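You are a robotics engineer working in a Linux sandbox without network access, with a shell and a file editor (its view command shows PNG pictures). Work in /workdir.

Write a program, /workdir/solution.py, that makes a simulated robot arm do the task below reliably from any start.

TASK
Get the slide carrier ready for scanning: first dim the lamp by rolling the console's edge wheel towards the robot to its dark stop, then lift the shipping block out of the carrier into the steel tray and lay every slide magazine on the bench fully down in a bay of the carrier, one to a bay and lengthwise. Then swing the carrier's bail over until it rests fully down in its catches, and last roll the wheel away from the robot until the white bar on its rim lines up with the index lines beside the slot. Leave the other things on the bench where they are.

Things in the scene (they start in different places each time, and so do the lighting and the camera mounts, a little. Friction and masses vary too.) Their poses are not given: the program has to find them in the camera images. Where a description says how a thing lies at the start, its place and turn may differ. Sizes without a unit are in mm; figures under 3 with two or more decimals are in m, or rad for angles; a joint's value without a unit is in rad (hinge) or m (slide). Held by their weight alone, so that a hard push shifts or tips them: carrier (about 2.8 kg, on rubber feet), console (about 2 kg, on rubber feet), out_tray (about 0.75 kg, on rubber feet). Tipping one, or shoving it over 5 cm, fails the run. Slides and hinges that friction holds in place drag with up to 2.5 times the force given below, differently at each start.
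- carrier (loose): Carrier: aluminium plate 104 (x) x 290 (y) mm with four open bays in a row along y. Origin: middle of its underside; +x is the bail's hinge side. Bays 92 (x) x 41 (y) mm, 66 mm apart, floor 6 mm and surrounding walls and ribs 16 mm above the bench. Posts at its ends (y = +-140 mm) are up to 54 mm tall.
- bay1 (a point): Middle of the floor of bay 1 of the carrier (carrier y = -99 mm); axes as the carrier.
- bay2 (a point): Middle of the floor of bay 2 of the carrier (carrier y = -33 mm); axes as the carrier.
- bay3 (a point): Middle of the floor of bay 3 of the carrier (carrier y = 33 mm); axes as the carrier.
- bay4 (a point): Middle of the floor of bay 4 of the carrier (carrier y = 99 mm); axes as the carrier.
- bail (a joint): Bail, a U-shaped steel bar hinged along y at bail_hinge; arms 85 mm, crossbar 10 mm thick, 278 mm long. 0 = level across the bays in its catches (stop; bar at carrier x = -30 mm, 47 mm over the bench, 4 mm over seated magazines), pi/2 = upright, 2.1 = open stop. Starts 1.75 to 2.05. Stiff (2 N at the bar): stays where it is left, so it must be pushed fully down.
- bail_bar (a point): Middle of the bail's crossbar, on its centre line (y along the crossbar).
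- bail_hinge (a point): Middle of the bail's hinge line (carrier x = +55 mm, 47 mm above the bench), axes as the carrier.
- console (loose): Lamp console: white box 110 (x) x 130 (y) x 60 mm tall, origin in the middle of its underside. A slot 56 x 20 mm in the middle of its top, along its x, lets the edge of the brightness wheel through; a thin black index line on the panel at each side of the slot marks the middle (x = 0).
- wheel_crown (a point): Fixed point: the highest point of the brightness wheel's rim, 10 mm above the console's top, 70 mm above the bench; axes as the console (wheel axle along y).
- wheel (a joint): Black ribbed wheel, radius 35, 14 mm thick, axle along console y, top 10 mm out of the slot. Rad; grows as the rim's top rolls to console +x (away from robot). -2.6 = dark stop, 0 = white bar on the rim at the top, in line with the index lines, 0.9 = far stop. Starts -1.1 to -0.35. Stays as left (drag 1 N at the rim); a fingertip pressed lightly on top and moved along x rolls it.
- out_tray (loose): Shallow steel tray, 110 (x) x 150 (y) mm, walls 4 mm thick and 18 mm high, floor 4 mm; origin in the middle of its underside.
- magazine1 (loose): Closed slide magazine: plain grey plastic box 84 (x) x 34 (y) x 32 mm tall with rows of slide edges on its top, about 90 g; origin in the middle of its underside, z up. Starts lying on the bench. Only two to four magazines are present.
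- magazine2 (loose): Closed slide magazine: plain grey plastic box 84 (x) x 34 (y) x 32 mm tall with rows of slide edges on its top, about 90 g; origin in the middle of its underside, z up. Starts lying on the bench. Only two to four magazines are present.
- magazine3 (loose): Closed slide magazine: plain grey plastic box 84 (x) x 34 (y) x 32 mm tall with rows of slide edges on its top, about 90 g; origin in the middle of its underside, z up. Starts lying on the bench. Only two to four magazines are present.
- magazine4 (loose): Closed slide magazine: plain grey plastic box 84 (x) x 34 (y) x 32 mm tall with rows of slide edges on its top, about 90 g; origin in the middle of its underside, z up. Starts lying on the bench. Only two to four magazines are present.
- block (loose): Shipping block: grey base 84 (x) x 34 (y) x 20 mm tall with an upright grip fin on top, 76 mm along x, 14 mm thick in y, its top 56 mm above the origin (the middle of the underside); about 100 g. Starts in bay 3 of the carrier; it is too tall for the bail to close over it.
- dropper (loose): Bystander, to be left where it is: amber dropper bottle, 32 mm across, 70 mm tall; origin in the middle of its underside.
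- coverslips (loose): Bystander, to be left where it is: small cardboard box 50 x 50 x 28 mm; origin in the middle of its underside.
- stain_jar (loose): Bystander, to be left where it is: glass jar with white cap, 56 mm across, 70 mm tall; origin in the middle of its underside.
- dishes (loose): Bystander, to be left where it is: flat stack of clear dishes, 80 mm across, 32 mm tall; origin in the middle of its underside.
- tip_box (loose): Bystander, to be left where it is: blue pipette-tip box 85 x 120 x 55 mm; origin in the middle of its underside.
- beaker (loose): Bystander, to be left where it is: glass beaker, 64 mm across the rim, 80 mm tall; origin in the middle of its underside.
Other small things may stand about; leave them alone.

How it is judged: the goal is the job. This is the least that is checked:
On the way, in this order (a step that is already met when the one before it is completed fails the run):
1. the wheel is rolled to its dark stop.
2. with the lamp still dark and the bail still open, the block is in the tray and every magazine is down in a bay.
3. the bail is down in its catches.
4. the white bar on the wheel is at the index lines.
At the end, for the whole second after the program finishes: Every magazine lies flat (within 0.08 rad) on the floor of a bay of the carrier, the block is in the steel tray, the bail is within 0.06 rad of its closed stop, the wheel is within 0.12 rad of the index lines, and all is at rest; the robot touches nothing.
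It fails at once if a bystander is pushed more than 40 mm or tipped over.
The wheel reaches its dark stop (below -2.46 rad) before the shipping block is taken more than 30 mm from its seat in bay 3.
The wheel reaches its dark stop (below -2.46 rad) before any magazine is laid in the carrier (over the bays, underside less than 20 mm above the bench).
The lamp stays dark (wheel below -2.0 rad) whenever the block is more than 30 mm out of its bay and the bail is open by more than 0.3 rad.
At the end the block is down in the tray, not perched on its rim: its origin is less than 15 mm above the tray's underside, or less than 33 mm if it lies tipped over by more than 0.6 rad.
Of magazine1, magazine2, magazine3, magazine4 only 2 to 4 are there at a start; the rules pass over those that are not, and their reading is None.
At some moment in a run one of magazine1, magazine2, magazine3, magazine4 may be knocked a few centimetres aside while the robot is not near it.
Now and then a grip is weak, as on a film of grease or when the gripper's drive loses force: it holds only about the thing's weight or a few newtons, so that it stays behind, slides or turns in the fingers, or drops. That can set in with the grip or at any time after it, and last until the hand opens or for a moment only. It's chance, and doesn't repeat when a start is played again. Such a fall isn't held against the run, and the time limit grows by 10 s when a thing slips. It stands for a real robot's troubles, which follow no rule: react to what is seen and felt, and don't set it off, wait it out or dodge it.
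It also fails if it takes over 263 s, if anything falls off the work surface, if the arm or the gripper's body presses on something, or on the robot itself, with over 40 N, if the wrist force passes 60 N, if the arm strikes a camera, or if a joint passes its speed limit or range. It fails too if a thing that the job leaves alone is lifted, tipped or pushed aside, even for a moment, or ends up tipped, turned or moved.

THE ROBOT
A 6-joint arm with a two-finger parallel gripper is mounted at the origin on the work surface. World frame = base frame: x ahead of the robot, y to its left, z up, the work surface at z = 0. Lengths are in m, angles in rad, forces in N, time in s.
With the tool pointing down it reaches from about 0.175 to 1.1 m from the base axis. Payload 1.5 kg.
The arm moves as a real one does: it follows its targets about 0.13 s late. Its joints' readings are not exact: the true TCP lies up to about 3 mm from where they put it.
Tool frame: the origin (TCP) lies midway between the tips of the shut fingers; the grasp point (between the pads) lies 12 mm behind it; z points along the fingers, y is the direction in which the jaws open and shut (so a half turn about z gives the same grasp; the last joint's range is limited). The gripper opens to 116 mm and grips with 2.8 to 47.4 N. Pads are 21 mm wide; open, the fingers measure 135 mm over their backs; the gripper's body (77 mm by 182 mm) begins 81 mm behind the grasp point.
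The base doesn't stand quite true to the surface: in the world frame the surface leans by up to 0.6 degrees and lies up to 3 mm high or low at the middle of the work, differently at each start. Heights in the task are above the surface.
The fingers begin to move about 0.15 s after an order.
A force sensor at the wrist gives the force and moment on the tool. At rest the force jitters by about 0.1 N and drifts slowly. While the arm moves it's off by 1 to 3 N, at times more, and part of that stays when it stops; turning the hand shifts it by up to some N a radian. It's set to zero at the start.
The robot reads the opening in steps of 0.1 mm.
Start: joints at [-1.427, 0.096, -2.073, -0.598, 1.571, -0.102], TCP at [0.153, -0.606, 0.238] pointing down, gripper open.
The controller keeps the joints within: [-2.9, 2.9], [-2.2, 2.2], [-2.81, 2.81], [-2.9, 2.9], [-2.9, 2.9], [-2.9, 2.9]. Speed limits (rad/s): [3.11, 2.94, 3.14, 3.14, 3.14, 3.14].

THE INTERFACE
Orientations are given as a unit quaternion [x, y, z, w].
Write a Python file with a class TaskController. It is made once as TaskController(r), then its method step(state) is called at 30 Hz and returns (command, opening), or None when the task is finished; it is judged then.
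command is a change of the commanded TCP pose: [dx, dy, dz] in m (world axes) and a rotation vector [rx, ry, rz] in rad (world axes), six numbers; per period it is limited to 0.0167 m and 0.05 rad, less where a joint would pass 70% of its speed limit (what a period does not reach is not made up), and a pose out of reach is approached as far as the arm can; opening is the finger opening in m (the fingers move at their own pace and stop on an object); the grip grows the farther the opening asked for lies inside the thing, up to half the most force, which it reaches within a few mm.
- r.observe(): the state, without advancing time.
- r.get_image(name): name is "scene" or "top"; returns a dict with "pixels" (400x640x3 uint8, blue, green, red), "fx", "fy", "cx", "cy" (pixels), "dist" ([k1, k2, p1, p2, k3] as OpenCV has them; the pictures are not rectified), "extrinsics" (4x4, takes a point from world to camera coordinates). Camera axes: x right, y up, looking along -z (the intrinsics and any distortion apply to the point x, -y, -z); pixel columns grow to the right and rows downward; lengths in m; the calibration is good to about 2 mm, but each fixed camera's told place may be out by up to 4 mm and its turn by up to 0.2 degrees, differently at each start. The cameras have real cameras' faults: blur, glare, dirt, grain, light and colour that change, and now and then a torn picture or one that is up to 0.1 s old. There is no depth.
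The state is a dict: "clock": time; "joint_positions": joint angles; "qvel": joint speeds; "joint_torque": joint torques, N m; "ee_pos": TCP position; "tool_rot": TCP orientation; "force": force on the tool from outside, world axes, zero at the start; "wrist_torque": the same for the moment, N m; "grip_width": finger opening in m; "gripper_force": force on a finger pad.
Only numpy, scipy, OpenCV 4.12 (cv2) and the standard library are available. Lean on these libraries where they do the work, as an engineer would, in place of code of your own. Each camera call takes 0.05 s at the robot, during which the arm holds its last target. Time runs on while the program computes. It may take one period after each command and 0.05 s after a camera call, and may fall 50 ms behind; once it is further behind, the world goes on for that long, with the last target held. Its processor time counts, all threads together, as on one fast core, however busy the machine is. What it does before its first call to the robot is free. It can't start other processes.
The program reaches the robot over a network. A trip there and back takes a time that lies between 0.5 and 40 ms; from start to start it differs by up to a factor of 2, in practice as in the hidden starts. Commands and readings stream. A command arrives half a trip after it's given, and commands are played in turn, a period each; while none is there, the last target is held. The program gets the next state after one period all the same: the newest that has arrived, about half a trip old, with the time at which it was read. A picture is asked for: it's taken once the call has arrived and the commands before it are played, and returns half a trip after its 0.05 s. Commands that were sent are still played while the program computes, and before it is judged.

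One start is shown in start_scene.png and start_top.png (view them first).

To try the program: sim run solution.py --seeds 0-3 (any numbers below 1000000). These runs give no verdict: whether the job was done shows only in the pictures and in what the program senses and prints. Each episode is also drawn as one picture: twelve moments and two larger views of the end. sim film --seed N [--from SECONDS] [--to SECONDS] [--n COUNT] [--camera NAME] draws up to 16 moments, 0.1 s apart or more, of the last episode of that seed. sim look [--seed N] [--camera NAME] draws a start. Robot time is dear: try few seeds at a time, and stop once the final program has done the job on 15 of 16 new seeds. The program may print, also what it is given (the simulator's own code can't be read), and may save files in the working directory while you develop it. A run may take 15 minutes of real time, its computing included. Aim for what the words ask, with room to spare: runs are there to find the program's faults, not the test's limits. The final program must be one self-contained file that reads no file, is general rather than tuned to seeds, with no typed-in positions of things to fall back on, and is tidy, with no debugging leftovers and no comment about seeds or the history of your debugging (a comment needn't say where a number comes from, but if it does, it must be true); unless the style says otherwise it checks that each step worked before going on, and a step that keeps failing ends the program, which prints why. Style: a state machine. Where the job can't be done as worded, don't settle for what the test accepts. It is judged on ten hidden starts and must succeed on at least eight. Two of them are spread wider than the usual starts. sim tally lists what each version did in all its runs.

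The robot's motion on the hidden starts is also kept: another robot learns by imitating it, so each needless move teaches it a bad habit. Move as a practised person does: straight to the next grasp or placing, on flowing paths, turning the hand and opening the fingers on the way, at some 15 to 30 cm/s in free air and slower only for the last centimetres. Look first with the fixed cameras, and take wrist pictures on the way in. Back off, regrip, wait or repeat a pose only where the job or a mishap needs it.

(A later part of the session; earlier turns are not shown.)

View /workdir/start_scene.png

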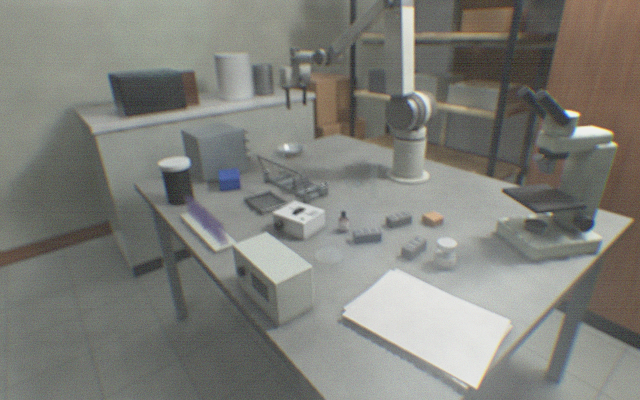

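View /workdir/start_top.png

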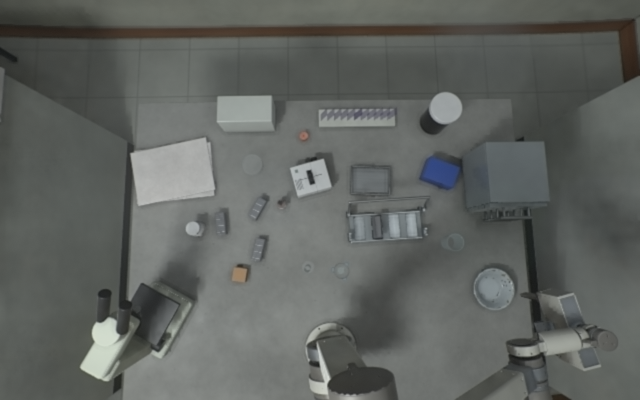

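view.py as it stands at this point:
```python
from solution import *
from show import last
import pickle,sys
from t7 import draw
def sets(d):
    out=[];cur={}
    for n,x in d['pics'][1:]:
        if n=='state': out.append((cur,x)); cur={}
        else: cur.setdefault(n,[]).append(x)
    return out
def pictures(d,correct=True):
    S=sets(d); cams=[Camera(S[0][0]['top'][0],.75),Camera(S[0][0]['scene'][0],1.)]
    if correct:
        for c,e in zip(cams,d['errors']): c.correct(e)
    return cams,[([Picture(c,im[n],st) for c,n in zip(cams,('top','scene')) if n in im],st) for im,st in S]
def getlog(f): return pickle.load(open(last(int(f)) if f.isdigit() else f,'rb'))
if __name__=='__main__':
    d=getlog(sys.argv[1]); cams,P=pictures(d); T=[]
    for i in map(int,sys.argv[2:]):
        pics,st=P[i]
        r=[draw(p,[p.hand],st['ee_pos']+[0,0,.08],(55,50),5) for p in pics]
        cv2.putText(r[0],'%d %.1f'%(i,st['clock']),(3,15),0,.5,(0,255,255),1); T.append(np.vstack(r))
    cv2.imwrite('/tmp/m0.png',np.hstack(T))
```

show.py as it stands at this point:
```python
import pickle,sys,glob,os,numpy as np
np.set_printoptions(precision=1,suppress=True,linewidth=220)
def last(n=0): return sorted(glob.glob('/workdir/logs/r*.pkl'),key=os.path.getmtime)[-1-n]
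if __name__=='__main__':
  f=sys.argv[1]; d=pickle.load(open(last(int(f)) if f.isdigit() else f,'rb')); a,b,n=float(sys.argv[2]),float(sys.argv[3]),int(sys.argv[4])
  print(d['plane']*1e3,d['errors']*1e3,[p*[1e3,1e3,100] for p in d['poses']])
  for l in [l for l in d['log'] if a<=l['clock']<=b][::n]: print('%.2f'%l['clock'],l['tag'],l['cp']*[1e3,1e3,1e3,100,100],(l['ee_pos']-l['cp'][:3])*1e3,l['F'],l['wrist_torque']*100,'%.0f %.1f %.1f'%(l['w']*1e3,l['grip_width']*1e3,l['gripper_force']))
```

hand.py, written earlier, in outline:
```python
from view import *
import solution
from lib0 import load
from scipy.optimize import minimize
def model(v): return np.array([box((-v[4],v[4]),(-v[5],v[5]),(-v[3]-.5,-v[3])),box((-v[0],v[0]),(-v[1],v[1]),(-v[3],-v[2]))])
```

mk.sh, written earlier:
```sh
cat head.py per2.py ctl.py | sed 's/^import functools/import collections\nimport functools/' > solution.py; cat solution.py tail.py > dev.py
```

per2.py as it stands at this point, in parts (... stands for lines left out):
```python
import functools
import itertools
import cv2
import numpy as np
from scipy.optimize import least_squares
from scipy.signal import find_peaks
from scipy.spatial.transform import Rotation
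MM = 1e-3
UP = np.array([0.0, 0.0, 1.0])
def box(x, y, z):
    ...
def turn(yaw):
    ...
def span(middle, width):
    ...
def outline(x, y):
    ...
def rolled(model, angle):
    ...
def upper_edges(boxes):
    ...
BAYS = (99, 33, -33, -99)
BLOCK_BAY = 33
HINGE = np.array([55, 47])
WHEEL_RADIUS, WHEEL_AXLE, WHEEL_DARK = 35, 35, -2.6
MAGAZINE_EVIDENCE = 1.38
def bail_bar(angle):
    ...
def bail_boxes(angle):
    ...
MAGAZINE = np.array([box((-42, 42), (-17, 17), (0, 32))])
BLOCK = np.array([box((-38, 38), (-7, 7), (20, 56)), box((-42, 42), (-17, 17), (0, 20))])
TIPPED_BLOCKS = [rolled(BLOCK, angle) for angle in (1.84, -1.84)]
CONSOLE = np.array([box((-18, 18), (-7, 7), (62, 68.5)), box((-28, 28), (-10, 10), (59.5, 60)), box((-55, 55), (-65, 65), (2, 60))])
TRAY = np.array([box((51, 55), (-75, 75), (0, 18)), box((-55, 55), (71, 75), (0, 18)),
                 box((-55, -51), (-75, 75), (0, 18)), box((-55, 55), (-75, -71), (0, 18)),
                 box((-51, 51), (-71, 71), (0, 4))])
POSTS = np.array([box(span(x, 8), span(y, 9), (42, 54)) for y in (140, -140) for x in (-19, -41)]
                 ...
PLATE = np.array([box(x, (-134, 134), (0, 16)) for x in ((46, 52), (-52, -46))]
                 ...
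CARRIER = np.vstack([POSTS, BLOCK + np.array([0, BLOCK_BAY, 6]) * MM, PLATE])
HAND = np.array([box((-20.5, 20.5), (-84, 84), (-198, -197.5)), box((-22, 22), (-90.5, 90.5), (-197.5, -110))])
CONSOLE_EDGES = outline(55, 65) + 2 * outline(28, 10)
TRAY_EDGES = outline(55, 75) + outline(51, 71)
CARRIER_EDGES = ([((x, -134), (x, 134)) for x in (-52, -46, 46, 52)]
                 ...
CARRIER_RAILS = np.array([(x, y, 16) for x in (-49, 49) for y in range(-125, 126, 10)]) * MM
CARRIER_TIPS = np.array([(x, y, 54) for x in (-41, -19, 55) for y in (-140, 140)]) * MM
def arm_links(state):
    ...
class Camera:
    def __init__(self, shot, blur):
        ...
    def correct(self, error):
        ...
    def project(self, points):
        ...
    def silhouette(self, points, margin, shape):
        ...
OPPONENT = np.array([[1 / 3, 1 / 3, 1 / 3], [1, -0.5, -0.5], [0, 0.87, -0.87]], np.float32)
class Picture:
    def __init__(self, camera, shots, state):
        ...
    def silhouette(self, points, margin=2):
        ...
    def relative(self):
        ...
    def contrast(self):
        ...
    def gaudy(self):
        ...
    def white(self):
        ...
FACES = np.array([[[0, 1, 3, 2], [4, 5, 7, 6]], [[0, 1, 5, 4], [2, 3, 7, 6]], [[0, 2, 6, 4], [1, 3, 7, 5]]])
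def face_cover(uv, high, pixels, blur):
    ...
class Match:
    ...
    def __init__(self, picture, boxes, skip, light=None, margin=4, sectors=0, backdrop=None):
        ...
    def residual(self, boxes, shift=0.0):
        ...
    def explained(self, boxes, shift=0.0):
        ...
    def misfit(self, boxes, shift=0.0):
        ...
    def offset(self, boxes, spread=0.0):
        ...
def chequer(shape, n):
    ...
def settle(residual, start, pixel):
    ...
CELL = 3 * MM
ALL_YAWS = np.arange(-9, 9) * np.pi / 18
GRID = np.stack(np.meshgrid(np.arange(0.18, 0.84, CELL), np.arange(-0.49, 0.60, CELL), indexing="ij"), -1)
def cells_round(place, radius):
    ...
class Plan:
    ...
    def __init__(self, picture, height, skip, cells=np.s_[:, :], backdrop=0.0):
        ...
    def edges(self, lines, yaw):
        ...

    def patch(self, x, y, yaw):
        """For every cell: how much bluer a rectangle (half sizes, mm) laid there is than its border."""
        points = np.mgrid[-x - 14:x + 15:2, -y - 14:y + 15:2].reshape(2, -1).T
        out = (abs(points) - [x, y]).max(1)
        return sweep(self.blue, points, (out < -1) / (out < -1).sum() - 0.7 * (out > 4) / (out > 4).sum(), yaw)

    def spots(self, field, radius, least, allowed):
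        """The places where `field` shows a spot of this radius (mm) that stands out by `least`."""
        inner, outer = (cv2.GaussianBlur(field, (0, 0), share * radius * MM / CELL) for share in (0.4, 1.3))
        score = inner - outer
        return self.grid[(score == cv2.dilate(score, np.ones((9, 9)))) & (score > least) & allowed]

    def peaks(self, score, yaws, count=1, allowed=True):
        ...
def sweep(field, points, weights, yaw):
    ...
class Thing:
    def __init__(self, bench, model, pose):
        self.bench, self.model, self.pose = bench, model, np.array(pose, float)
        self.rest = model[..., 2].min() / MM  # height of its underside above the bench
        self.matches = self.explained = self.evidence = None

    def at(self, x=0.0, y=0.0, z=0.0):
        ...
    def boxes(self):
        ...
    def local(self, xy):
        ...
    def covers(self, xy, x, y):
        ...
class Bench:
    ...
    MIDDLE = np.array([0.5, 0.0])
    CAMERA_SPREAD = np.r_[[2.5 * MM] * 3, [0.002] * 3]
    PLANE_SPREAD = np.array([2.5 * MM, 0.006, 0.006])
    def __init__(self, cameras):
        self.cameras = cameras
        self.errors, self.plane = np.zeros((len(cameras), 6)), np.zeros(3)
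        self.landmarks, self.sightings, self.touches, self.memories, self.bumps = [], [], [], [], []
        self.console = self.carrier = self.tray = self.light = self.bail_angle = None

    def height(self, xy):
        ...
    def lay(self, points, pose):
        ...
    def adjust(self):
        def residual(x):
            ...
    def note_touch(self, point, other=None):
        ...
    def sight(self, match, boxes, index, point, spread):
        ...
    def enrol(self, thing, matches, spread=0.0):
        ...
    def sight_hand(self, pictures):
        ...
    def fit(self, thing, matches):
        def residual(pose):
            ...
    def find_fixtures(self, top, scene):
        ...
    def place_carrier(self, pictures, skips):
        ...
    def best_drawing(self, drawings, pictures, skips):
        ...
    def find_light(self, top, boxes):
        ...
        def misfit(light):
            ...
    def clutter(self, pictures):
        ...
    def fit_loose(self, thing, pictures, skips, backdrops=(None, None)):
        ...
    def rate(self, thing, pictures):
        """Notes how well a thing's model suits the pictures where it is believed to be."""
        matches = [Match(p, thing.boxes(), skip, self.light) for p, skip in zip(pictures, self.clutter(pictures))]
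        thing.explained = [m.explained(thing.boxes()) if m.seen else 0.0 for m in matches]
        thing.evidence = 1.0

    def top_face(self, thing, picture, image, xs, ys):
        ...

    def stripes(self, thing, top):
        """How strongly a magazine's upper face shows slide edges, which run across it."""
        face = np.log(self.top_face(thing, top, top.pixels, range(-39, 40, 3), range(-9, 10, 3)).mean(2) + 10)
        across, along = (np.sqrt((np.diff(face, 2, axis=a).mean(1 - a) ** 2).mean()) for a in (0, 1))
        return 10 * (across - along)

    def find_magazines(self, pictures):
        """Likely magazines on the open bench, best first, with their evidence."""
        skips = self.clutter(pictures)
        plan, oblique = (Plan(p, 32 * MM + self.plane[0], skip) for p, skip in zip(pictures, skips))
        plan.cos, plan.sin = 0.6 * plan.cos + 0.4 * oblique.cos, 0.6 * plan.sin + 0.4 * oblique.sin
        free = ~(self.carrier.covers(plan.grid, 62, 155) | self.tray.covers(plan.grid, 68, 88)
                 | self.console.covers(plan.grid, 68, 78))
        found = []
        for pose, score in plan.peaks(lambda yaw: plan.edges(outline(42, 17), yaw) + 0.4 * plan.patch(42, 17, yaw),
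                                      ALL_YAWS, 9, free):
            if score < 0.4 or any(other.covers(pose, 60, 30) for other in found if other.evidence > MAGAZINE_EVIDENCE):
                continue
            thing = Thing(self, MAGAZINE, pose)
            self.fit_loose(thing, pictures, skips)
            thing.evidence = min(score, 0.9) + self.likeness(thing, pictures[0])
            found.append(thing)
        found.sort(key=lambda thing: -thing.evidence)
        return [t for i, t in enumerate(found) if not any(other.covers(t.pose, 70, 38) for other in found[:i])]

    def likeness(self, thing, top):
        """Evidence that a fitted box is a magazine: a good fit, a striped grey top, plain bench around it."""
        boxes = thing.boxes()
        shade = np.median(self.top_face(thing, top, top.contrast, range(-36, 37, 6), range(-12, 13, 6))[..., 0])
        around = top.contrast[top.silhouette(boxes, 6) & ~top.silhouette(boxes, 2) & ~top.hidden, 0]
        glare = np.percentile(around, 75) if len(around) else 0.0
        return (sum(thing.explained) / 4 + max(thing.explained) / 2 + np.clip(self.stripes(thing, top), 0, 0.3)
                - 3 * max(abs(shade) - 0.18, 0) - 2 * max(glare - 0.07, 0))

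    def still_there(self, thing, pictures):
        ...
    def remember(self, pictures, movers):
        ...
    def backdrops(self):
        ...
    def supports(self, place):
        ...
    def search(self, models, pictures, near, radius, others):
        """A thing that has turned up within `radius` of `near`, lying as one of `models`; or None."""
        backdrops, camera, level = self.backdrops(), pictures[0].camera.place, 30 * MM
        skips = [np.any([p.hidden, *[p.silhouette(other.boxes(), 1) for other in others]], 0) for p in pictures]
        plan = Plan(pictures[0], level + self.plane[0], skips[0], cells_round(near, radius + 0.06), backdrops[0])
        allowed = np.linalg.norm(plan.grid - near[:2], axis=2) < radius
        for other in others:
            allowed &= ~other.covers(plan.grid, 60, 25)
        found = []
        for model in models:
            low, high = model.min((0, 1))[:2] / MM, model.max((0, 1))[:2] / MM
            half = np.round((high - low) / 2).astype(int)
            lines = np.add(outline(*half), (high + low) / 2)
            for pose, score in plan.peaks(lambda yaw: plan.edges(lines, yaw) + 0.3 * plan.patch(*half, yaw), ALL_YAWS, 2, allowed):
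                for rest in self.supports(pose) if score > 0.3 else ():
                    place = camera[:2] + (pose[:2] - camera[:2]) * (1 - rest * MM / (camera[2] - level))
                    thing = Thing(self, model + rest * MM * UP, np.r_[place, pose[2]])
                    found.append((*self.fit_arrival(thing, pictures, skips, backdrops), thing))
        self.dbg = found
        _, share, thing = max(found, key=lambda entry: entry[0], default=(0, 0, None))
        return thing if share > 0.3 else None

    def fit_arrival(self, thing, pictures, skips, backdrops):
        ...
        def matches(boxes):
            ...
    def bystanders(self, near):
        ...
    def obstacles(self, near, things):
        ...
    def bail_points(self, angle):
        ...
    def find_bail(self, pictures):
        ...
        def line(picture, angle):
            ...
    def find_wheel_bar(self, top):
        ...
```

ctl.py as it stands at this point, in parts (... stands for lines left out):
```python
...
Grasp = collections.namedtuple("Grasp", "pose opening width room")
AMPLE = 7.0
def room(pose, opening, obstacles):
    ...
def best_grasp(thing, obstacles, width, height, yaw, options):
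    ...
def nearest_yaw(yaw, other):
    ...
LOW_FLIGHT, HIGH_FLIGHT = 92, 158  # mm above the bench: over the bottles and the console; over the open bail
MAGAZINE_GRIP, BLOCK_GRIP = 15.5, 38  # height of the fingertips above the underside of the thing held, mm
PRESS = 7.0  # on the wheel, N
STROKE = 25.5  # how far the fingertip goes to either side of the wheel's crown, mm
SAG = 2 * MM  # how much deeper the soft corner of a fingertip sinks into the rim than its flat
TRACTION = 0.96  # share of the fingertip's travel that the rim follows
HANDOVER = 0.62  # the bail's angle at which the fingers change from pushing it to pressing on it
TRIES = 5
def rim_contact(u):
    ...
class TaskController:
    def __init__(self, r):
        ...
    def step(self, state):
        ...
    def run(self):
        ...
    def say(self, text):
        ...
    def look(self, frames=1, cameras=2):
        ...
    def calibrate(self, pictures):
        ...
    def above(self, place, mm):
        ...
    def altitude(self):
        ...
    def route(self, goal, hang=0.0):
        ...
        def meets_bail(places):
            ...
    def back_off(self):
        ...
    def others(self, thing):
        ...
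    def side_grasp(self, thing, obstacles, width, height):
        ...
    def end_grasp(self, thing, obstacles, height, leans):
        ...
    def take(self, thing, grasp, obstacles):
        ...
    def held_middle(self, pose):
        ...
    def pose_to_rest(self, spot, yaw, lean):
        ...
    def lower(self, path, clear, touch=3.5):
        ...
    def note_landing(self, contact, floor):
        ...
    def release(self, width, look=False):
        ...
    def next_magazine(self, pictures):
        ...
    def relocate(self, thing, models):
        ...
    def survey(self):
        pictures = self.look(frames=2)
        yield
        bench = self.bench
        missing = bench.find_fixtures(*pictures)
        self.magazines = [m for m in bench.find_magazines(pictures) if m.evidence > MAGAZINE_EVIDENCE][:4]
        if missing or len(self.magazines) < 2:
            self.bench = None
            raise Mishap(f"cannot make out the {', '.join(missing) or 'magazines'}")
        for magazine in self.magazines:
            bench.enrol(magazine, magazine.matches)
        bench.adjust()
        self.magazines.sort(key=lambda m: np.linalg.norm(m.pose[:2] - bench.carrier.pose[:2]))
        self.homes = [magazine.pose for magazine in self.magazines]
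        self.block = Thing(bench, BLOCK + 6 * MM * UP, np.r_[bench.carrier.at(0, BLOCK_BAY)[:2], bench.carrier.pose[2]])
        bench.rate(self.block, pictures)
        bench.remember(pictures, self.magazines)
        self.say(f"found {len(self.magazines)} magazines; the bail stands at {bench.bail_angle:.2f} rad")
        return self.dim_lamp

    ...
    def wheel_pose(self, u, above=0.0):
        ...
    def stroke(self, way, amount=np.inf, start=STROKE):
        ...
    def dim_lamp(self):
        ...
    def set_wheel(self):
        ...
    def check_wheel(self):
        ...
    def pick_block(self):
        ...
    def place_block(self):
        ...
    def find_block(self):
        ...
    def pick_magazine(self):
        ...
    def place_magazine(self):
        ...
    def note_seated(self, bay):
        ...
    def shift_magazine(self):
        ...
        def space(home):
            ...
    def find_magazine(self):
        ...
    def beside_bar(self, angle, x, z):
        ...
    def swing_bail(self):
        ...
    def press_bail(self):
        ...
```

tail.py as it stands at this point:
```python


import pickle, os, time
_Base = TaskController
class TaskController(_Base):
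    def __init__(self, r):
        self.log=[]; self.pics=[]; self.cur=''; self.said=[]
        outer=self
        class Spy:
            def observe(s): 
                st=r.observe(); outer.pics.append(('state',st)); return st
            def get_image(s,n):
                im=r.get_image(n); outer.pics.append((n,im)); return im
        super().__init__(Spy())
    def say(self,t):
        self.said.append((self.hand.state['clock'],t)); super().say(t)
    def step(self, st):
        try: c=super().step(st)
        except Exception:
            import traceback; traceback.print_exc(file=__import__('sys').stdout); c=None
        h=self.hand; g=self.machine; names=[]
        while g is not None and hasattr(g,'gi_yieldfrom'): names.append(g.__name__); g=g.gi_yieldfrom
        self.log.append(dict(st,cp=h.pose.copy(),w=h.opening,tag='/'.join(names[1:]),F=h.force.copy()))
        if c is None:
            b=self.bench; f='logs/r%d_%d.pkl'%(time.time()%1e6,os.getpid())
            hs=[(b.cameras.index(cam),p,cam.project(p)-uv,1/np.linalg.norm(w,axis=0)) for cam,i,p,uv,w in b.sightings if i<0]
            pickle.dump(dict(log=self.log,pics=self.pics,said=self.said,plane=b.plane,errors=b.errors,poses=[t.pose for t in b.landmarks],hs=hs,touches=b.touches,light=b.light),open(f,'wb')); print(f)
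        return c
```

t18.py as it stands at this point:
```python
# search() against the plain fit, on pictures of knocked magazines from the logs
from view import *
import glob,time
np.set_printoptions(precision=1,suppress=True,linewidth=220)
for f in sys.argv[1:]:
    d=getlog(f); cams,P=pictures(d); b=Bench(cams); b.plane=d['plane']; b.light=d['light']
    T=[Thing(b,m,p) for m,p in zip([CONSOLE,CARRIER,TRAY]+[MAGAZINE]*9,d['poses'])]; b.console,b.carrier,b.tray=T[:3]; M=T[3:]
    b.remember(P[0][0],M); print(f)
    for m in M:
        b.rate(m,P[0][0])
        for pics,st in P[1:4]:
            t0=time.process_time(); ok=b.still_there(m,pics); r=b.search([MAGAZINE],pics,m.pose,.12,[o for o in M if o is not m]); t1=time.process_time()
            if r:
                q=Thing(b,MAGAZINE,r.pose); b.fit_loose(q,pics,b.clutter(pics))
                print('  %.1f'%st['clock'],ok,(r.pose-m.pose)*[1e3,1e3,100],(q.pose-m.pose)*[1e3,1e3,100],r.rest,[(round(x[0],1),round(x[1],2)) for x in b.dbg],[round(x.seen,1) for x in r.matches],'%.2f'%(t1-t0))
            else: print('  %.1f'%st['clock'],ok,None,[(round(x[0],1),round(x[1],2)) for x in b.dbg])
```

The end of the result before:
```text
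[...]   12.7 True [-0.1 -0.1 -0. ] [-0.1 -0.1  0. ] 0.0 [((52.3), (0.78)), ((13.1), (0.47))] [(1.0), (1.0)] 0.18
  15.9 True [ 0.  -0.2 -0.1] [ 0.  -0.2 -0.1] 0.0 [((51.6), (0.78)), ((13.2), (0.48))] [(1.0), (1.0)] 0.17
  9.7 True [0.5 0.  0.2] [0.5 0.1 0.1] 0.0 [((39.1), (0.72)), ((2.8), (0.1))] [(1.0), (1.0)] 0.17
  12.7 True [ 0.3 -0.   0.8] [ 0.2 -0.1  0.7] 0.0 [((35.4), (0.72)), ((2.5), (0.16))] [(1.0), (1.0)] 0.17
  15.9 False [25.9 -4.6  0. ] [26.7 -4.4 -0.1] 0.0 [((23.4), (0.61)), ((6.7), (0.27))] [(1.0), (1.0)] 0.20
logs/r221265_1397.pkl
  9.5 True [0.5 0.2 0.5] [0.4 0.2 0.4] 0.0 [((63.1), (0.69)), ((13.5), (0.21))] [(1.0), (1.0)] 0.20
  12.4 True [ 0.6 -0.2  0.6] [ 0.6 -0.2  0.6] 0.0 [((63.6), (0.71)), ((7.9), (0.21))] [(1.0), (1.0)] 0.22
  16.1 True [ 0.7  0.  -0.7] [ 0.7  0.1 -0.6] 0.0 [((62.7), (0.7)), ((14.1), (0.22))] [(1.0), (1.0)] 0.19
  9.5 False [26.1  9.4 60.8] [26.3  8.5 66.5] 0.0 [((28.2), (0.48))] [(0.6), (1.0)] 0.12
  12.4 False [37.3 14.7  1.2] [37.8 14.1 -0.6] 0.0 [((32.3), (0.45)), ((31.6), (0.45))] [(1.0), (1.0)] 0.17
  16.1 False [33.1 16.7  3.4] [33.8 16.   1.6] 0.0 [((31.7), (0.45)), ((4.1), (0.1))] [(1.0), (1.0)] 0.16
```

```bash
cd /workdir && export OMP_NUM_THREADS=1 OPENBLAS_NUM_THREADS=1; python3 - <<'E'
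from view import *
T=[]
for f,k,idx in (('logs/r220806_29066.pkl',2,(0,2,3,4,5)),('logs/r220803_29070.pkl',2,(0,1,2,3,4))):
    d=getlog(f); cams,P=pictures(d); b=Bench(cams); b.plane=d['plane']; m=Thing(b,MAGAZINE,d['poses'][3+k]); print(m.pose,[round(s['clock'],1) for p,s in P])
    T.append(np.hstack([np.vstack([draw(p,[m.boxes()],m.at(20),(38,30),5) for p in P[i][0]]) for i in idx]))
cv2.imwrite('/tmp/m0.png',np.vstack(T))
E
```

View /tmp/m0.png

```text
[0.6 0.3 0.2] [0.2, 9.7, 12.7, 15.9, 18.6, 21.4, 24.8, 28.6, 32.2]
[0.4 0.4 0.7] [0.2, 9.9, 12.5, 15.8, 19.3, 21.6, 24.3, 27.0, 30.5]
```

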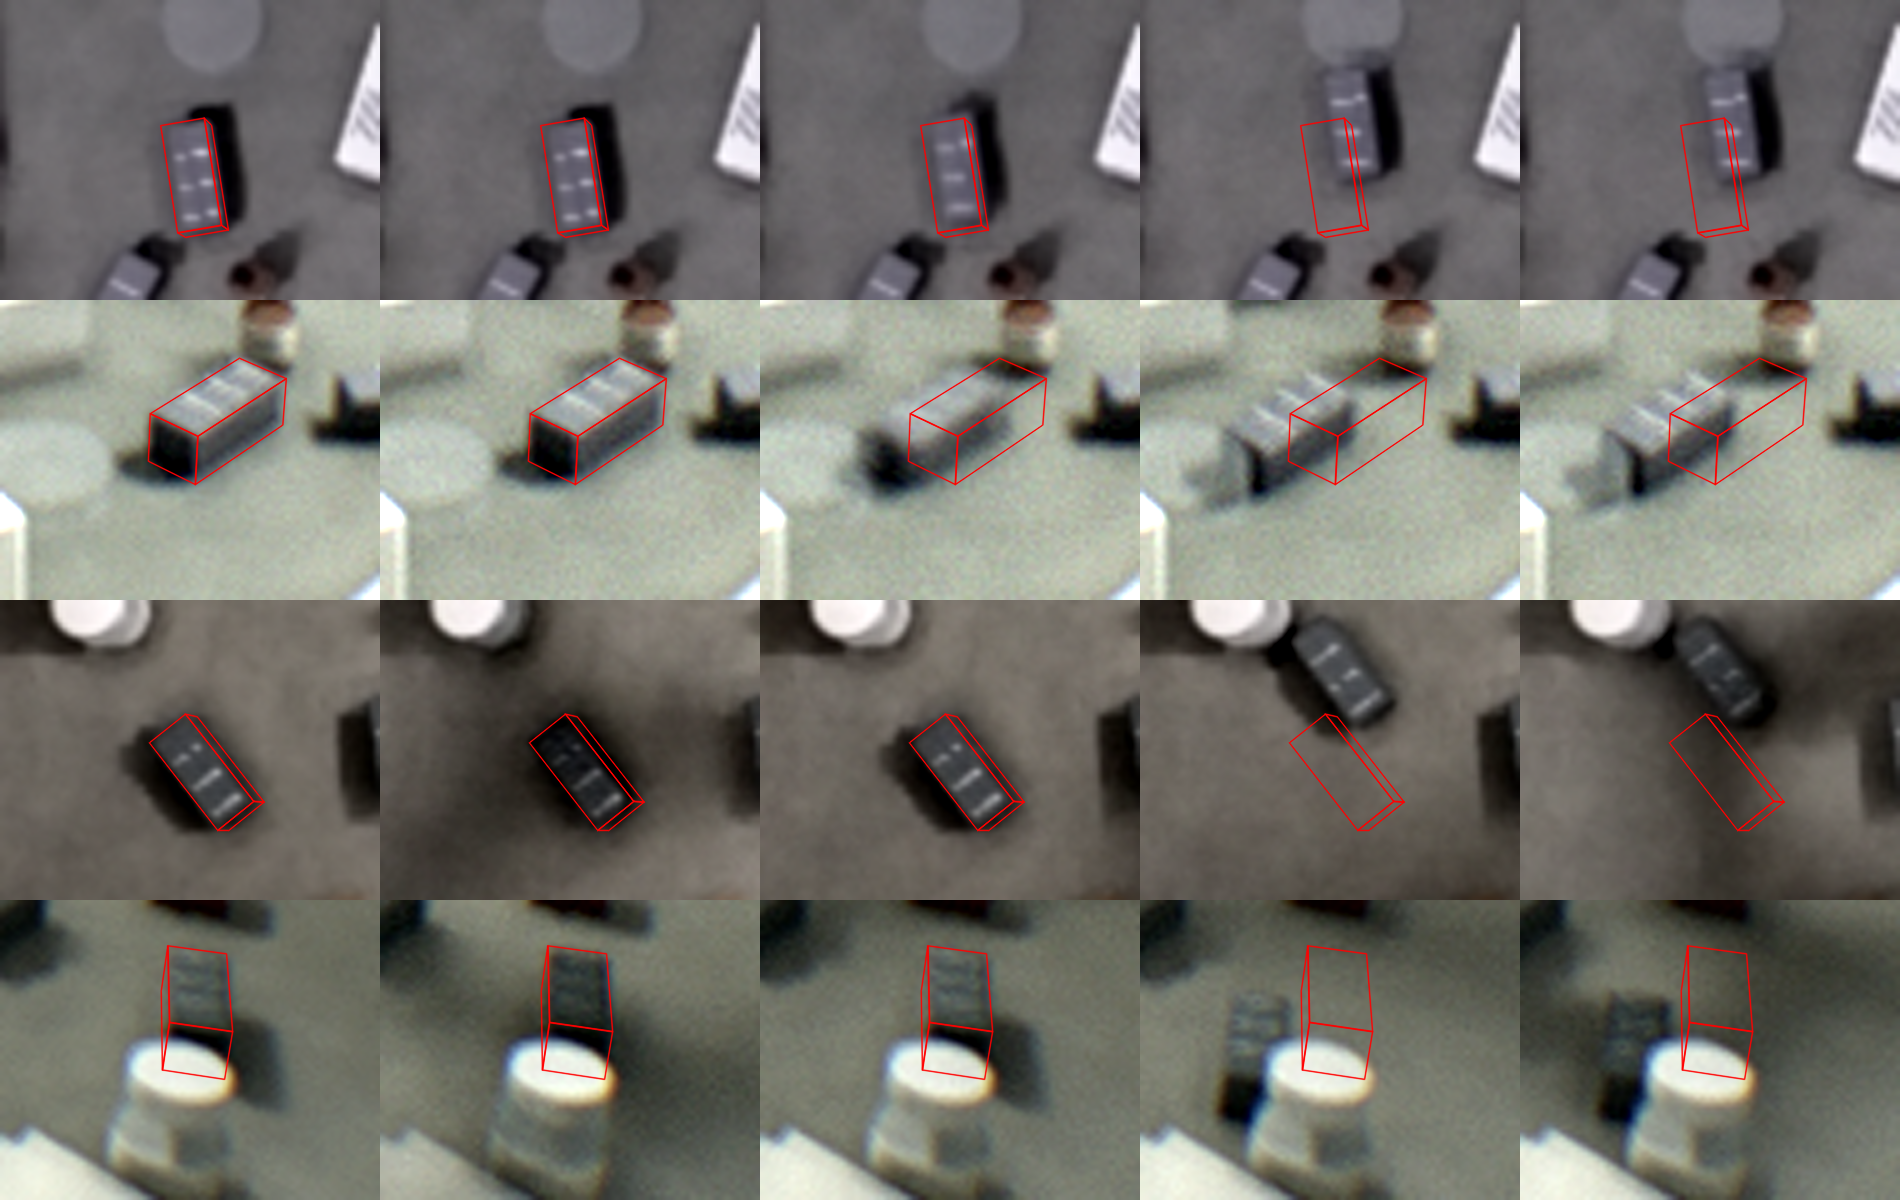

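```bash
cd /workdir && python3 - <<'E'
def between(a,b,new):
    global s
    i=s.index(a); j=s.index(b,i); s=s[:i]+new+s[j:]
def rep(a,b):
    global s
    assert a in s,a
    s=s.replace(a,b,1)
s=open('per2.py').read()
between('    def find_magazines(','        plan.cos, plan.sin','''    def find_magazines(self, pictures, near=MIDDLE, radius=1.0, others=(), count=9):
        """The magazines on the open bench within `radius` of `near`, but for `others`; the clearest first."""
        skips = self.clutter(pictures)
        plan, oblique = (Plan(p, 32 * MM + self.plane[0], skip, cells_round(near, radius + 0.06)) for p, skip in zip(pictures, skips))
''')
between('        free = ~(self.carrier.covers(plan.grid, 62','        found = []','''        taken = [(self.carrier, 62, 155), (self.tray, 68, 88), (self.console, 68, 78), *[(other, 62, 27) for other in others]]
        free = ~np.any([thing.covers(plan.grid, x, y) for thing, x, y in taken], 0) & plan.within(near, radius)
''')
rep('ALL_YAWS, 9, free)','ALL_YAWS, count, free)')
between('            if score < 0.4 or any','    def likeness','''            if score < 0.4 or any(other.covers(pose, 60, 30) for _, other in found):
                continue
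            thing = Thing(self, MAGAZINE, pose)
            self.fit_loose(thing, pictures, skips)
            evidence = min(score, 0.9) + self.likeness(thing, pictures[0])
            self.seen_evidence.append(evidence)
            if evidence > MAGAZINE_EVIDENCE:
                found.append((evidence, thing))
        found = [thing for _, thing in sorted(found, key=lambda entry: -entry[0])]
        return [t for i, t in enumerate(found) if not any(other.covers(t.pose, 70, 30) for other in found[:i])]

''')
rep("self.matches = self.explained = self.evidence = None","self.matches = self.explained = None")
rep("        thing.evidence = 1.0\n","")
rep("        self.console = self.carrier","        self.seen_evidence = []\n        self.console = self.carrier")
rep('''    def spots(''','''    def within(self, place, radius):
        return np.linalg.norm(self.grid - place[:2], axis=2) < radius

    def spots(''')
rep('''        allowed = np.linalg.norm(plan.grid - near[:2], axis=2) < radius
''','''        allowed = plan.within(near, radius)
''')
rep('''        backdrops, camera, level''','''        if models[0] is MAGAZINE and (found := self.find_magazines(pictures, near, radius, others, count=3)):
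            return found[0]
        backdrops, camera, level''')
rep('''        skips = [np.any([p.hidden, *[p.silhouette(other.boxes(), 1) for other in others]], 0) for p in pictures]
''','''        skips = [np.any([p.hidden, p.gaudy, *[p.silhouette(other.boxes(), 1) for other in others]], 0) for p in pictures]
''')
open('per2.py','w').write(s)
s=open('ctl.py').read()
rep("[m for m in bench.find_magazines(pictures) if m.evidence > MAGAZINE_EVIDENCE][:4]","bench.find_magazines(pictures)[:4]")
open('ctl.py','w').write(s)
s=open('tail.py').read()
rep("        h=self.hand; g=","""        if c is not None: c=self.fault(c,st)
        h=self.hand; g=""")
s+='''    def fault(self,c,st):
        g=self.machine.gi_yieldfrom; name=g.__name__ if g is not None else ''
        if g is not getattr(self,'g',None): self.g=g; self.t0=st['clock']; self.p0=np.array(st['ee_pos']); self.fired=False
        if FAULTS and FAULTS[0][0]==name and self.hand.held_width and not self.fired:
            b=self.bench; p=np.array(st['ee_pos']); cx,cy=b.carrier.local(p); t=st['clock']-self.t0; z=self.altitude(); gone=np.linalg.norm(p[:2]-self.p0[:2])*1e3
            if eval(FAULTS[0][1]): self.say('FAULT '+FAULTS.pop(0)[1]); self.until=st['clock']+.17; self.w=self.hand.held_width+.008; self.fired=True
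        if st['clock']<getattr(self,'until',0): return c[0],self.w
        return c
FAULTS=[]
'''
s=s.replace("light=b.light)","light=b.light,mem=len(b.memories))")
open('tail.py','w').write(s)
s=open('t18.py').read().replace("t0=time.process_time();","b.dbg=[]; b.seen_evidence=[]; t0=time.process_time();").replace("r.rest,","r.rest,[round(float(e),2) for e in b.seen_evidence],")
open('t18.py','w').write(s)
E
sh mk.sh; export OMP_NUM_THREADS=1 OPENBLAS_NUM_THREADS=1; python3 t18.py logs/r221997_6590.pkl  logs/r222020_6593.pkl logs/r220803_29070.pkl logs/r220806_29066.pkl logs/r221265_1397.pkl| sed 's/np.float64//g' | grep -v "True \[ *-*[01]\."
cp dev.py fa.py; echo "FAULTS=[('place_block','t>0.0'),('place_block','gone>25'),('place_magazine','t>0.0'),('place_magazine','gone>70'),('place_magazine','cy<150'),('place_magazine','cy<110 and z<75')]" >> fa.py; sim run fa.py --seeds 103-104
```

```text
logs/r221997_6590.pkl
  10.1 False [28.  11.3 56. ] [29.2 10.8 66.1] 0.0 [1.09, 0.76, 0.95] [((27.9), (0.48)), ((13.7), (0.41))] [(0.6), (1.0)] 0.35
  13.0 False [35.  15.8  1.3] [35.  15.9  1.6] 0.0 [1.47] [] [(1.0), (1.0)] 0.10
  16.8 False [33.4 16.3  4.1] [33.3 16.4  3.4] 0.0 [1.51] [] [(1.0), (1.0)] 0.09
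logs/r222020_6593.pkl
  13.0 False [35.7 32.4  5.2] [35.7 32.4  5.2] 0.0 [1.91] [] [(1.0), (0.9)] 0.10
  18.8 False None []
  18.8 True [ 14.5   3.4 -54.5] [ 13.8  -0.  -48.1] 0.0 [] [((34.2), (0.56))] [(0.3), (0.9)] 0.20
logs/r220803_29070.pkl
  9.9 True [ -4.6  21.9 -14.2] [ -5.9  17.9 -45.5] 0.0 [1.05] [((13.5), (0.65))] [(0.3), (1.0)] 0.20
  15.8 False [76.8  3.7 -1.7] [76.8  3.7 -1.7] 0.0 [1.86, 1.02] [] [(1.0), (0.8)] 0.11
logs/r220806_29066.pkl
  9.7 True None []
  15.9 False [26.7 -4.4 -0. ] [26.9 -4.4 -0.1] 0.0 [1.66, 0.7] [] [(1.0), (1.0)] 0.17
logs/r221265_1397.pkl
  9.5 False [26.1  9.4 60.8] [26.3  8.5 66.5] 0.0 [0.94, 0.98] [((28.2), (0.48))] [(0.6), (1.0)] 0.23
  12.4 False [33.8 16.3  2.6] [34.  16.2  1.4] 0.0 [1.47] [] [(1.0), (1.0)] 0.09
  16.1 False [35.4 15.2  0.4] [35.1 15.3  0.8] 0.0 [1.52] [] [(1.0), (1.0)] 0.09
seed 103: ran (58.58 s, 13.11 s of it while the program computed)
  peaks (forces smoothed over 0.04 s; joint_speed as a share of its limit): {'wrist_N': 16.81, 'joint_speed': 0.53}
  printed:
       0.2 s  found 2 magazines; the bail stands at 1.87 rad
       9.9 s  the wheel met its dark stop after 2.04 rad
      14.2 s  FAULT t>0.0
      14.9 s  place_block: it slipped out of the fingers
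      20.2 s  find_block: it is nowhere to be seen
      23.3 s  block found [ 0.3998368  -0.14751608  0.17035459] 16.0
      28.8 s  pick_block: the fingers shut to 75 mm instead of 84
      34.4 s  find_block: it is nowhere to be seen
      41.5 s  find_block: it is nowhere to be seen
      48.5 s  find_block: it is nowhere to be seen
      55.6 s  find_block: it is nowhere to be seen
      55.6 s  giving up: find_block failed 5 times
    logs/r222362_11860.pkl
seed 104: ran (58.87 s, 13.02 s of it while the program computed)
  peaks (forces smoothed over 0.04 s; joint_speed as a share of its limit): {'wrist_N': 13.56, 'joint_speed': 0.36}
  printed:
       0.2 s  found 2 magazines; the bail stands at 1.85 rad
       9.5 s  the wheel met its dark stop after 1.99 rad
      13.1 s  FAULT t>0.0
      13.8 s  place_block: it slipped out of the fingers
      18.9 s  find_block: it is nowhere to be seen
      26.0 s  find_block: it is nowhere to be seen
      32.7 s  find_block: it is nowhere to be seen
      39.7 s  block found [ 0.38675732 -0.22498255 -1.82143298] 8.0
      45.4 s  pick_block: the fingers shut to 5 mm instead of 14
      50.2 s  find_block: it is nowhere to be seen
      56.4 s  find_block: it is nowhere to be seen
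      56.4 s  giving up: find_block failed 5 times
    logs/r222367_11858.pkl
seed 103 drawn, picture: /workdir/pics/film_70_103.png
seed 104 drawn, picture: /workdir/pics/film_70_104.png
2 run
```

```bash
cd /workdir && export OMP_NUM_THREADS=1 OPENBLAS_NUM_THREADS=1; python3 show.py logs/r222362_11860.pkl 14.1 15.4 3; cat > view4.py <<'E'
from view import *
T=[]
for a in sys.argv[1:]:
    f,idx=a.split(':'); d=getlog(f); cams,P=pictures(d); b=Bench(cams); b.plane=d['plane']; c=Thing(b,CARRIER,d['poses'][1]); print([(i,round(s['clock'],1)) for i,(p,s) in enumerate(P)])
    T.append(np.hstack([np.vstack([draw(p,[],c.at(30,30,20),(60,40),4) for p in P[int(i)][0]]) for i in idx.split(',')]))
cv2.imwrite('/tmp/m0.png',np.vstack(T))
E
python3 view4.py logs/r222362_11860.pkl:0,3,4,5 logs/r222367_11858.pkl:0,3,4,5
```

View /tmp/m0.png

```text
[-3.5  3.  -1.5] [[ 1.  -3.7  0.7  3.   1.1  0.5]
 [ 1.7  1.4 -1.7 -0.7 -1.  -0.2]] [array([650.6,  91.1,  14.6]), array([ 446.9, -305.7,    8.7]), array([ 623.3, -255. ,  -13.6]), array([449.6,  55.5, -60.7]), array([422.3, 342.5, -21.4])]
14.11 pick_block/take/fingers_still [ 445.7 -271.5   40.3    8.7    0. ] [-0.  -0.4  0.5] [ 0.5  0.5 -0.2] [10.  -6.1 -1.4] 5 13.9 23.6
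14.21 place_block/lower/travel [ 445.7 -271.5   44.7    8.7    0. ] [ 0.1 -0.5 -3.9] [ 0.1  0.  -0.8] [ 1.9 -0.5 -0. ] 5 13.9 23.7
14.31 place_block/lower/travel [ 445.7 -271.5   57.     8.7    0. ] [  0.2  -0.6 -15.6] [ 0.   0.  -0.9] [-0.6 -2.7 -0.4] 5 13.9 23.7
14.41 place_block/lower/travel [ 445.7 -271.5   77.1    8.7    0. ] [ -0.7   0.1 -29.8] [ 0.1  0.  -0.7] [ 3.4  0.8 -0.9] 5 19.3 0.0
14.51 place_block/lower/travel [ 445.7 -271.5  104.     8.3    0. ] [ -1.    0.4 -41.4] [ 0.  -0.5 -0.5] [ 4.2 -0.3 -0.2] 5 21.5 0.0
14.61 place_block/lower/travel [ 445.7 -271.5  131.7    7.1    0. ] [ -0.7   0.1 -45.9] [ 1.  -0.5  0. ] [ 2.2  0.7 -0. ] 5 15.7 0.0
14.71 place_block/lower/travel/halt [ 447.7 -271.3  152.5    5.7    0. ] [ -2.1  -0.6 -38.6] [0.9 0.  0.9] [ 3.8 -1.2  0.2] 5 6.7 0.0
14.81 place_block/lower/travel/halt [ 450.4 -271.   161.6    4.9    0. ] [ -3.2  -2.1 -20.2] [-0.4  0.3  1. ] [ 4.7  1.  -0. ] 5 5.1 0.0
14.91 find_block/relocate/wait [ 450.7 -271.   162.6    4.9    0. ] [-0.8 -4.2 -2.9] [0.3 0.4 1.3] [ 1.6  0.7 -0.8] 56 5.0 0.0
15.01 find_block/relocate/wait [ 450.7 -271.   162.6    4.9    0. ] [ 0.2 -4.9  2.6] [0.2 0.2 1.3] [0.9 0.1 0.8] 56 5.0 0.0
15.11 find_block/relocate/wait [ 450.7 -271.   162.6    4.9    0. ] [-0.4 -3.4  1.7] [-0.3  0.2  0.6] [2.5 0.5 0.5] 56 11.3 0.0
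15.32 find_block/relocate/travel [ 450.5 -269.1  161.7    4.9    0. ] [ 0.3 -3.4  2.2] [-0.3  0.3  0.7] [ 2.7 -1.  -1. ] 56 37.5 0.0
[(0, 0.2), (1, 10.2), (2, 14.0), (3, 15.3), (4, 17.5), (5, 20.4), (6, 23.5), (7, 28.1), (8, 31.1), (9, 34.6), (10, 38.3), (11, 41.7), (12, 45.4), (13, 48.7), (14, 52.3), (15, 55.8)]
[(0, 0.2), (1, 9.8), (2, 12.9), (3, 14.2), (4, 15.9), (5, 19.1), (6, 22.8), (7, 26.2), (8, 29.7), (9, 32.9), (10, 36.5), (11, 39.9), (12, 44.5), (13, 47.5), (14, 50.5), (15, 53.6), (16, 56.6)]
```

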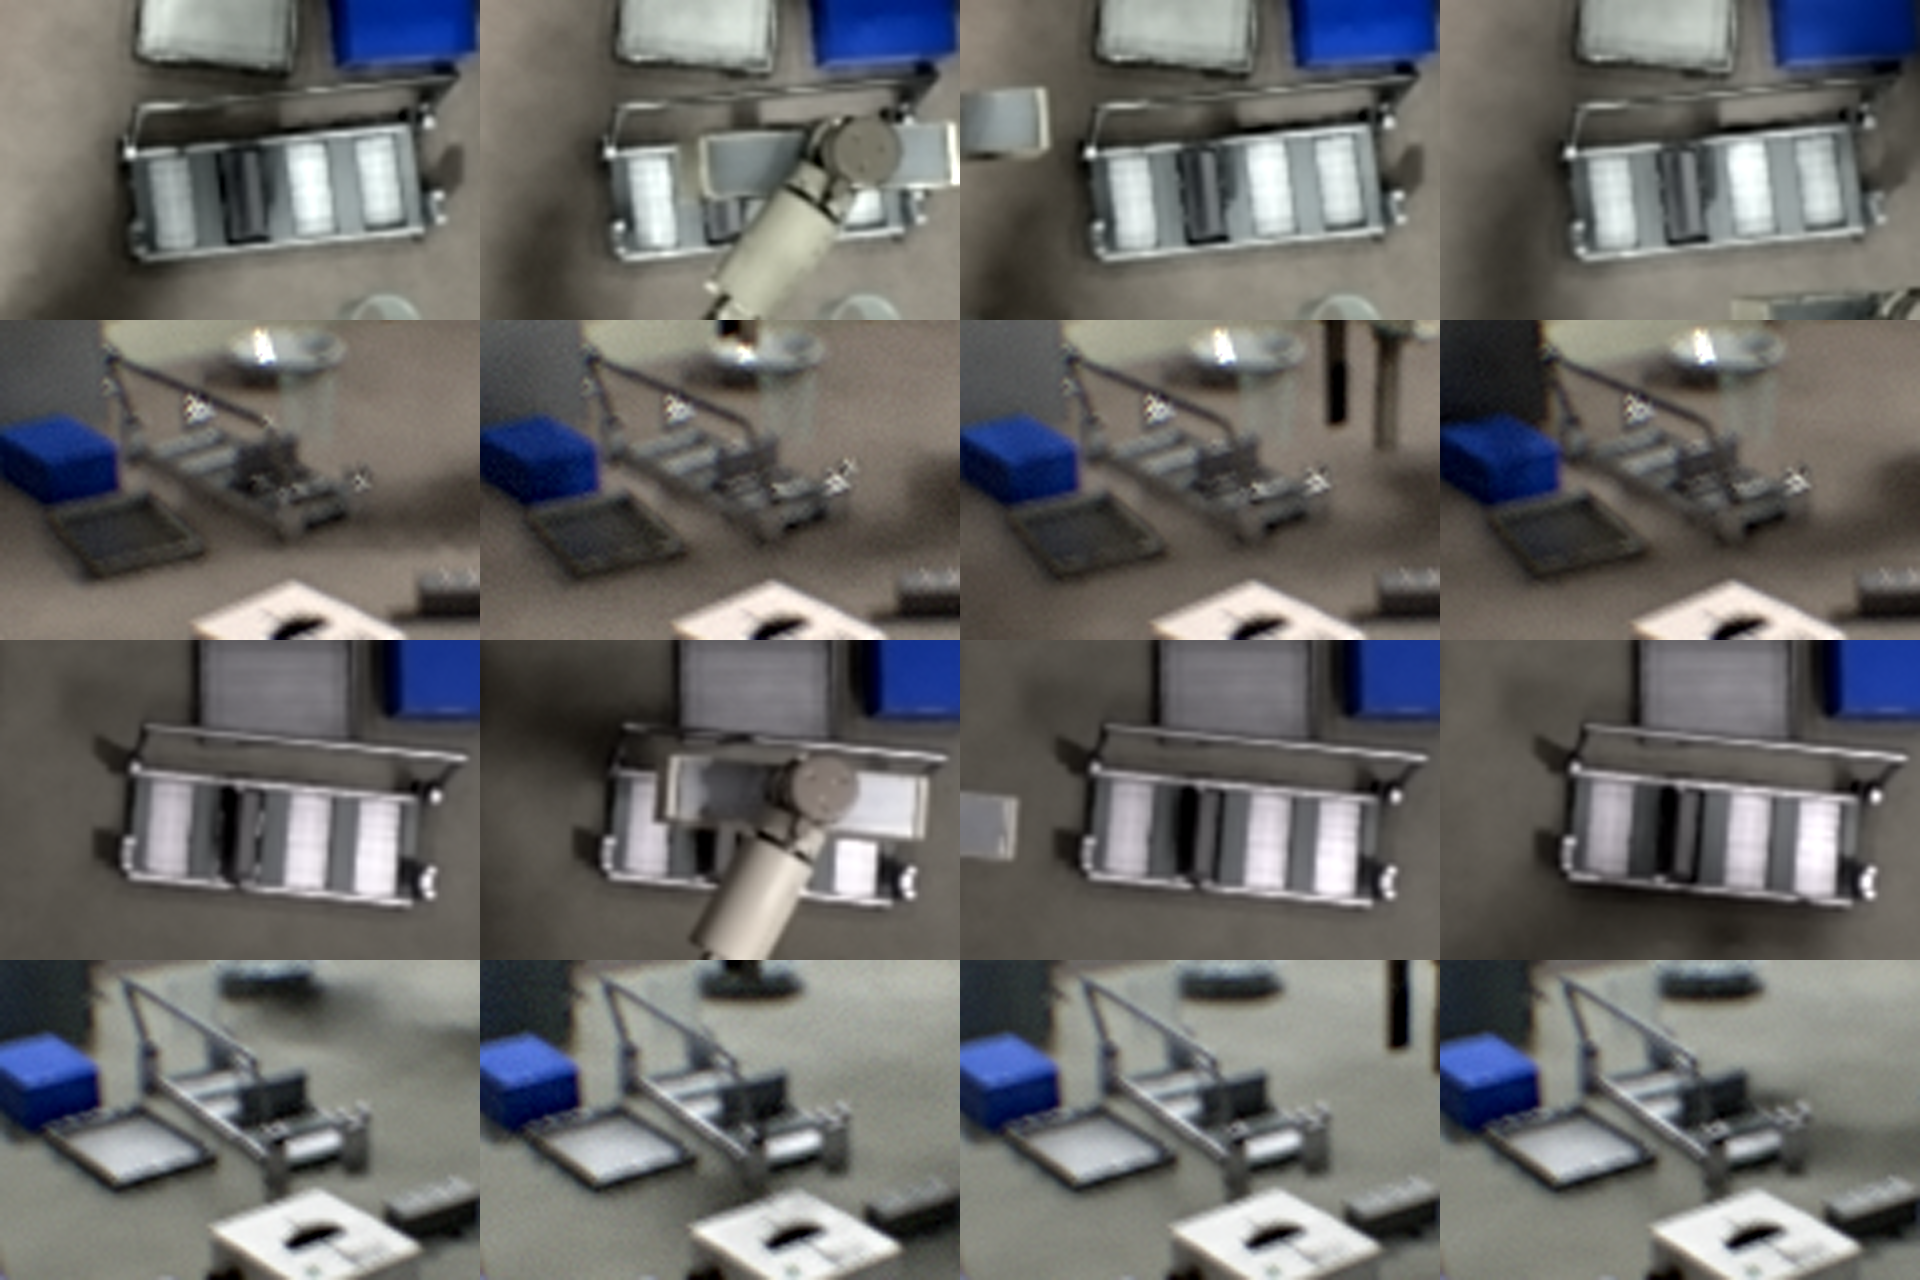

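```bash
cd /workdir && cat > collect.py <<'E'

import random
_Dev=TaskController
class TaskController(_Dev):
    def __init__(self,r):
        super().__init__(r); self.cases=[]; self.rng=random.Random()
        R=self.rng
        FAULTS[:]=[('place_block',R.choice(['gone>15','gone>50','gone>100','z>120','gone>60 and z<130']))]+[('place_magazine',c) for c in R.sample(['cy<170','cy<140','cy<115 and z<80','cy<115 and z<45','gone>40','cy<230','z>70'],4)]
    def look(self,*a,**k):
        p=super().look(*a,**k); self.n=getattr(self,'n',-1)+1
        for x in p: x.idx=self.n
        return p
    def view(self,kind,thing):
        hand,b,near=self.hand,self.bench,self.lost_at
        bearing=np.arctan2(near[1],near[0]); v=np.clip(bearing+.55*(1 if bearing<.1 else -1),-.8,.75)
        v=np.r_[.48*turn(v)[:,0],hand.pose[3],0]
        yield from hand.travel(self.route(self.above(v,HIGH_FLIGHT)))
        yield from hand.wait(.2)
        p=self.look(frames=2)
        self.cases.append(dict(kind=kind,idx=self.n,near=near,thing=(thing.model,thing.pose),others=[(o.model,o.pose) for o in self.others(thing) if o.pose[0]<5],mem=[(m[0][0].idx,[u for _,u in m]) for m in b.memories]))
        b.touches_cases=self.cases
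        b.remember(p,self.magazines[1:] if kind=='m' else self.magazines)
    def find_block(self):
        yield from self.view('b',self.block); self.block=Thing(self.bench,BLOCK,[9,9,0]); return self.pick_magazine
    def find_magazine(self):
        yield from self.view('m',self.magazines[0]); self.magazines.pop(0); self.failures.clear()
        if len(self.free_bays)>1: self.free_bays.pop(0)
        return self.pick_magazine if self.magazines else None
    def swing_bail(self):
        yield
E
sed -i "s/mem=len(b.memories))/cases=getattr(self,'cases',None))/" tail.py; sh mk.sh; cat dev.py collect.py > fa.py; sim run fa.py --seeds 105-110 | grep -v "grasp\|width\|peaks\|drawn"
```

```text
seed 105: ran (51.43 s, 1.12 s of it while the program computed)
  printed:
       0.2 s  found 4 magazines; the bail stands at 1.97 rad
       9.4 s  the wheel met its dark stop after 1.68 rad
      14.3 s  FAULT gone>15
      15.0 s  place_block: it slipped out of the fingers
      21.8 s  FAULT cy<115 and z<45
      22.3 s  landed Contact(first=np.float64(10.451113239333614), lever=array([ 0.00355802,  0.0081619 , -0.        ]), firm=np.float64(10.451113239333614), sideways=np.False_) True
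      22.3 s  place_magazine: the magazine was not felt to sit down in its bay
      29.7 s  FAULT cy<170
      30.4 s  place_magazine: it slipped out of the fingers
      37.0 s  FAULT gone>40
      37.8 s  place_magazine: it slipped out of the fingers
      46.9 s  FAULT cy<140
      47.6 s  place_magazine: it slipped out of the fingers
      49.9 s  done
    logs/r222501_19993.pkl
seed 106: ran (41.48 s, 1.16 s of it while the program computed)
  printed:
       0.2 s  found 3 magazines; the bail stands at 1.95 rad
       9.0 s  the wheel met its dark stop after 1.79 rad
      13.9 s  FAULT gone>100
      14.6 s  place_block: it slipped out of the fingers
      20.2 s  FAULT gone>40
      20.9 s  place_magazine: it slipped out of the fingers
      28.5 s  FAULT cy<115 and z<45
      29.1 s  landed Contact(first=np.float64(11.033958731761203), lever=array([ 0.00967179,  0.00143513, -0.        ]), firm=np.float64(11.012875058766674), sideways=np.False_) True
      29.1 s  place_magazine: the magazine was not felt to sit down in its bay
      37.5 s  FAULT cy<170
      38.2 s  place_magazine: it slipped out of the fingers
      39.9 s  done
    logs/r222479_19996.pkl
seed 107: ran (32.67 s, 1.07 s of it while the program computed)
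  printed:
       0.2 s  found 2 magazines; the bail stands at 1.91 rad
       9.1 s  the wheel met its dark stop after 1.76 rad
      13.7 s  FAULT z>120
      14.4 s  place_block: it slipped out of the fingers
      22.2 s  FAULT cy<115 and z<80
      22.9 s  place_magazine: it slipped out of the fingers
      28.8 s  FAULT gone>40
      29.5 s  place_magazine: it slipped out of the fingers
      31.1 s  done
    logs/r222468_19998.pkl
seed 108: stopped at 29.01 s: the force at the wrist passed 60 N (29.01 s, 1.06 s of it while the program computed)
  printed:
       0.2 s  found 3 magazines; the bail stands at 1.99 rad
       8.9 s  the wheel met its dark stop after 2.17 rad
      13.8 s  FAULT gone>100
      14.5 s  place_block: it slipped out of the fingers
      20.6 s  FAULT cy<230
      21.3 s  place_magazine: it slipped out of the fingers
      28.4 s  FAULT cy<115 and z<80
seed 109: ran (37.83 s, 1.37 s of it while the program computed)
  printed:
       0.2 s  found 3 magazines; the bail stands at 1.75 rad
       9.2 s  the wheel met its dark stop after 2.22 rad
      13.8 s  FAULT z>120
      14.5 s  place_block: it slipped out of the fingers
      20.6 s  FAULT cy<170
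      21.3 s  place_magazine: it slipped out of the fingers
      26.6 s  FAULT z>70
      27.3 s  place_magazine: it slipped out of the fingers
      34.0 s  FAULT gone>40
      34.6 s  place_magazine: it slipped out of the fingers
      36.2 s  done
    logs/r222530_24541.pkl
seed 110: ran (38.37 s, 1.34 s of it while the program computed)
  printed:
       0.2 s  found 3 magazines; the bail stands at 2.01 rad
      11.0 s  the wheel met its dark stop after 3.05 rad
      15.7 s  FAULT gone>15
      16.4 s  place_block: it slipped out of the fingers
      23.1 s  FAULT cy<115 and z<45
      23.7 s  landed Contact(first=np.float64(11.027994960186765), lever=array([ 0.00377752, -0.00834051,  0.        ]), firm=np.float64(10.811014675415137), sideways=np.False_) True
      23.7 s  place_magazine: the magazine was not felt to sit down in its bay
      29.5 s  FAULT z>70
      30.2 s  place_magazine: it slipped out of the fingers
      34.6 s  pick_magazine: a finger landed on something
      36.8 s  done
    logs/r222533_25358.pkl
6 run
```

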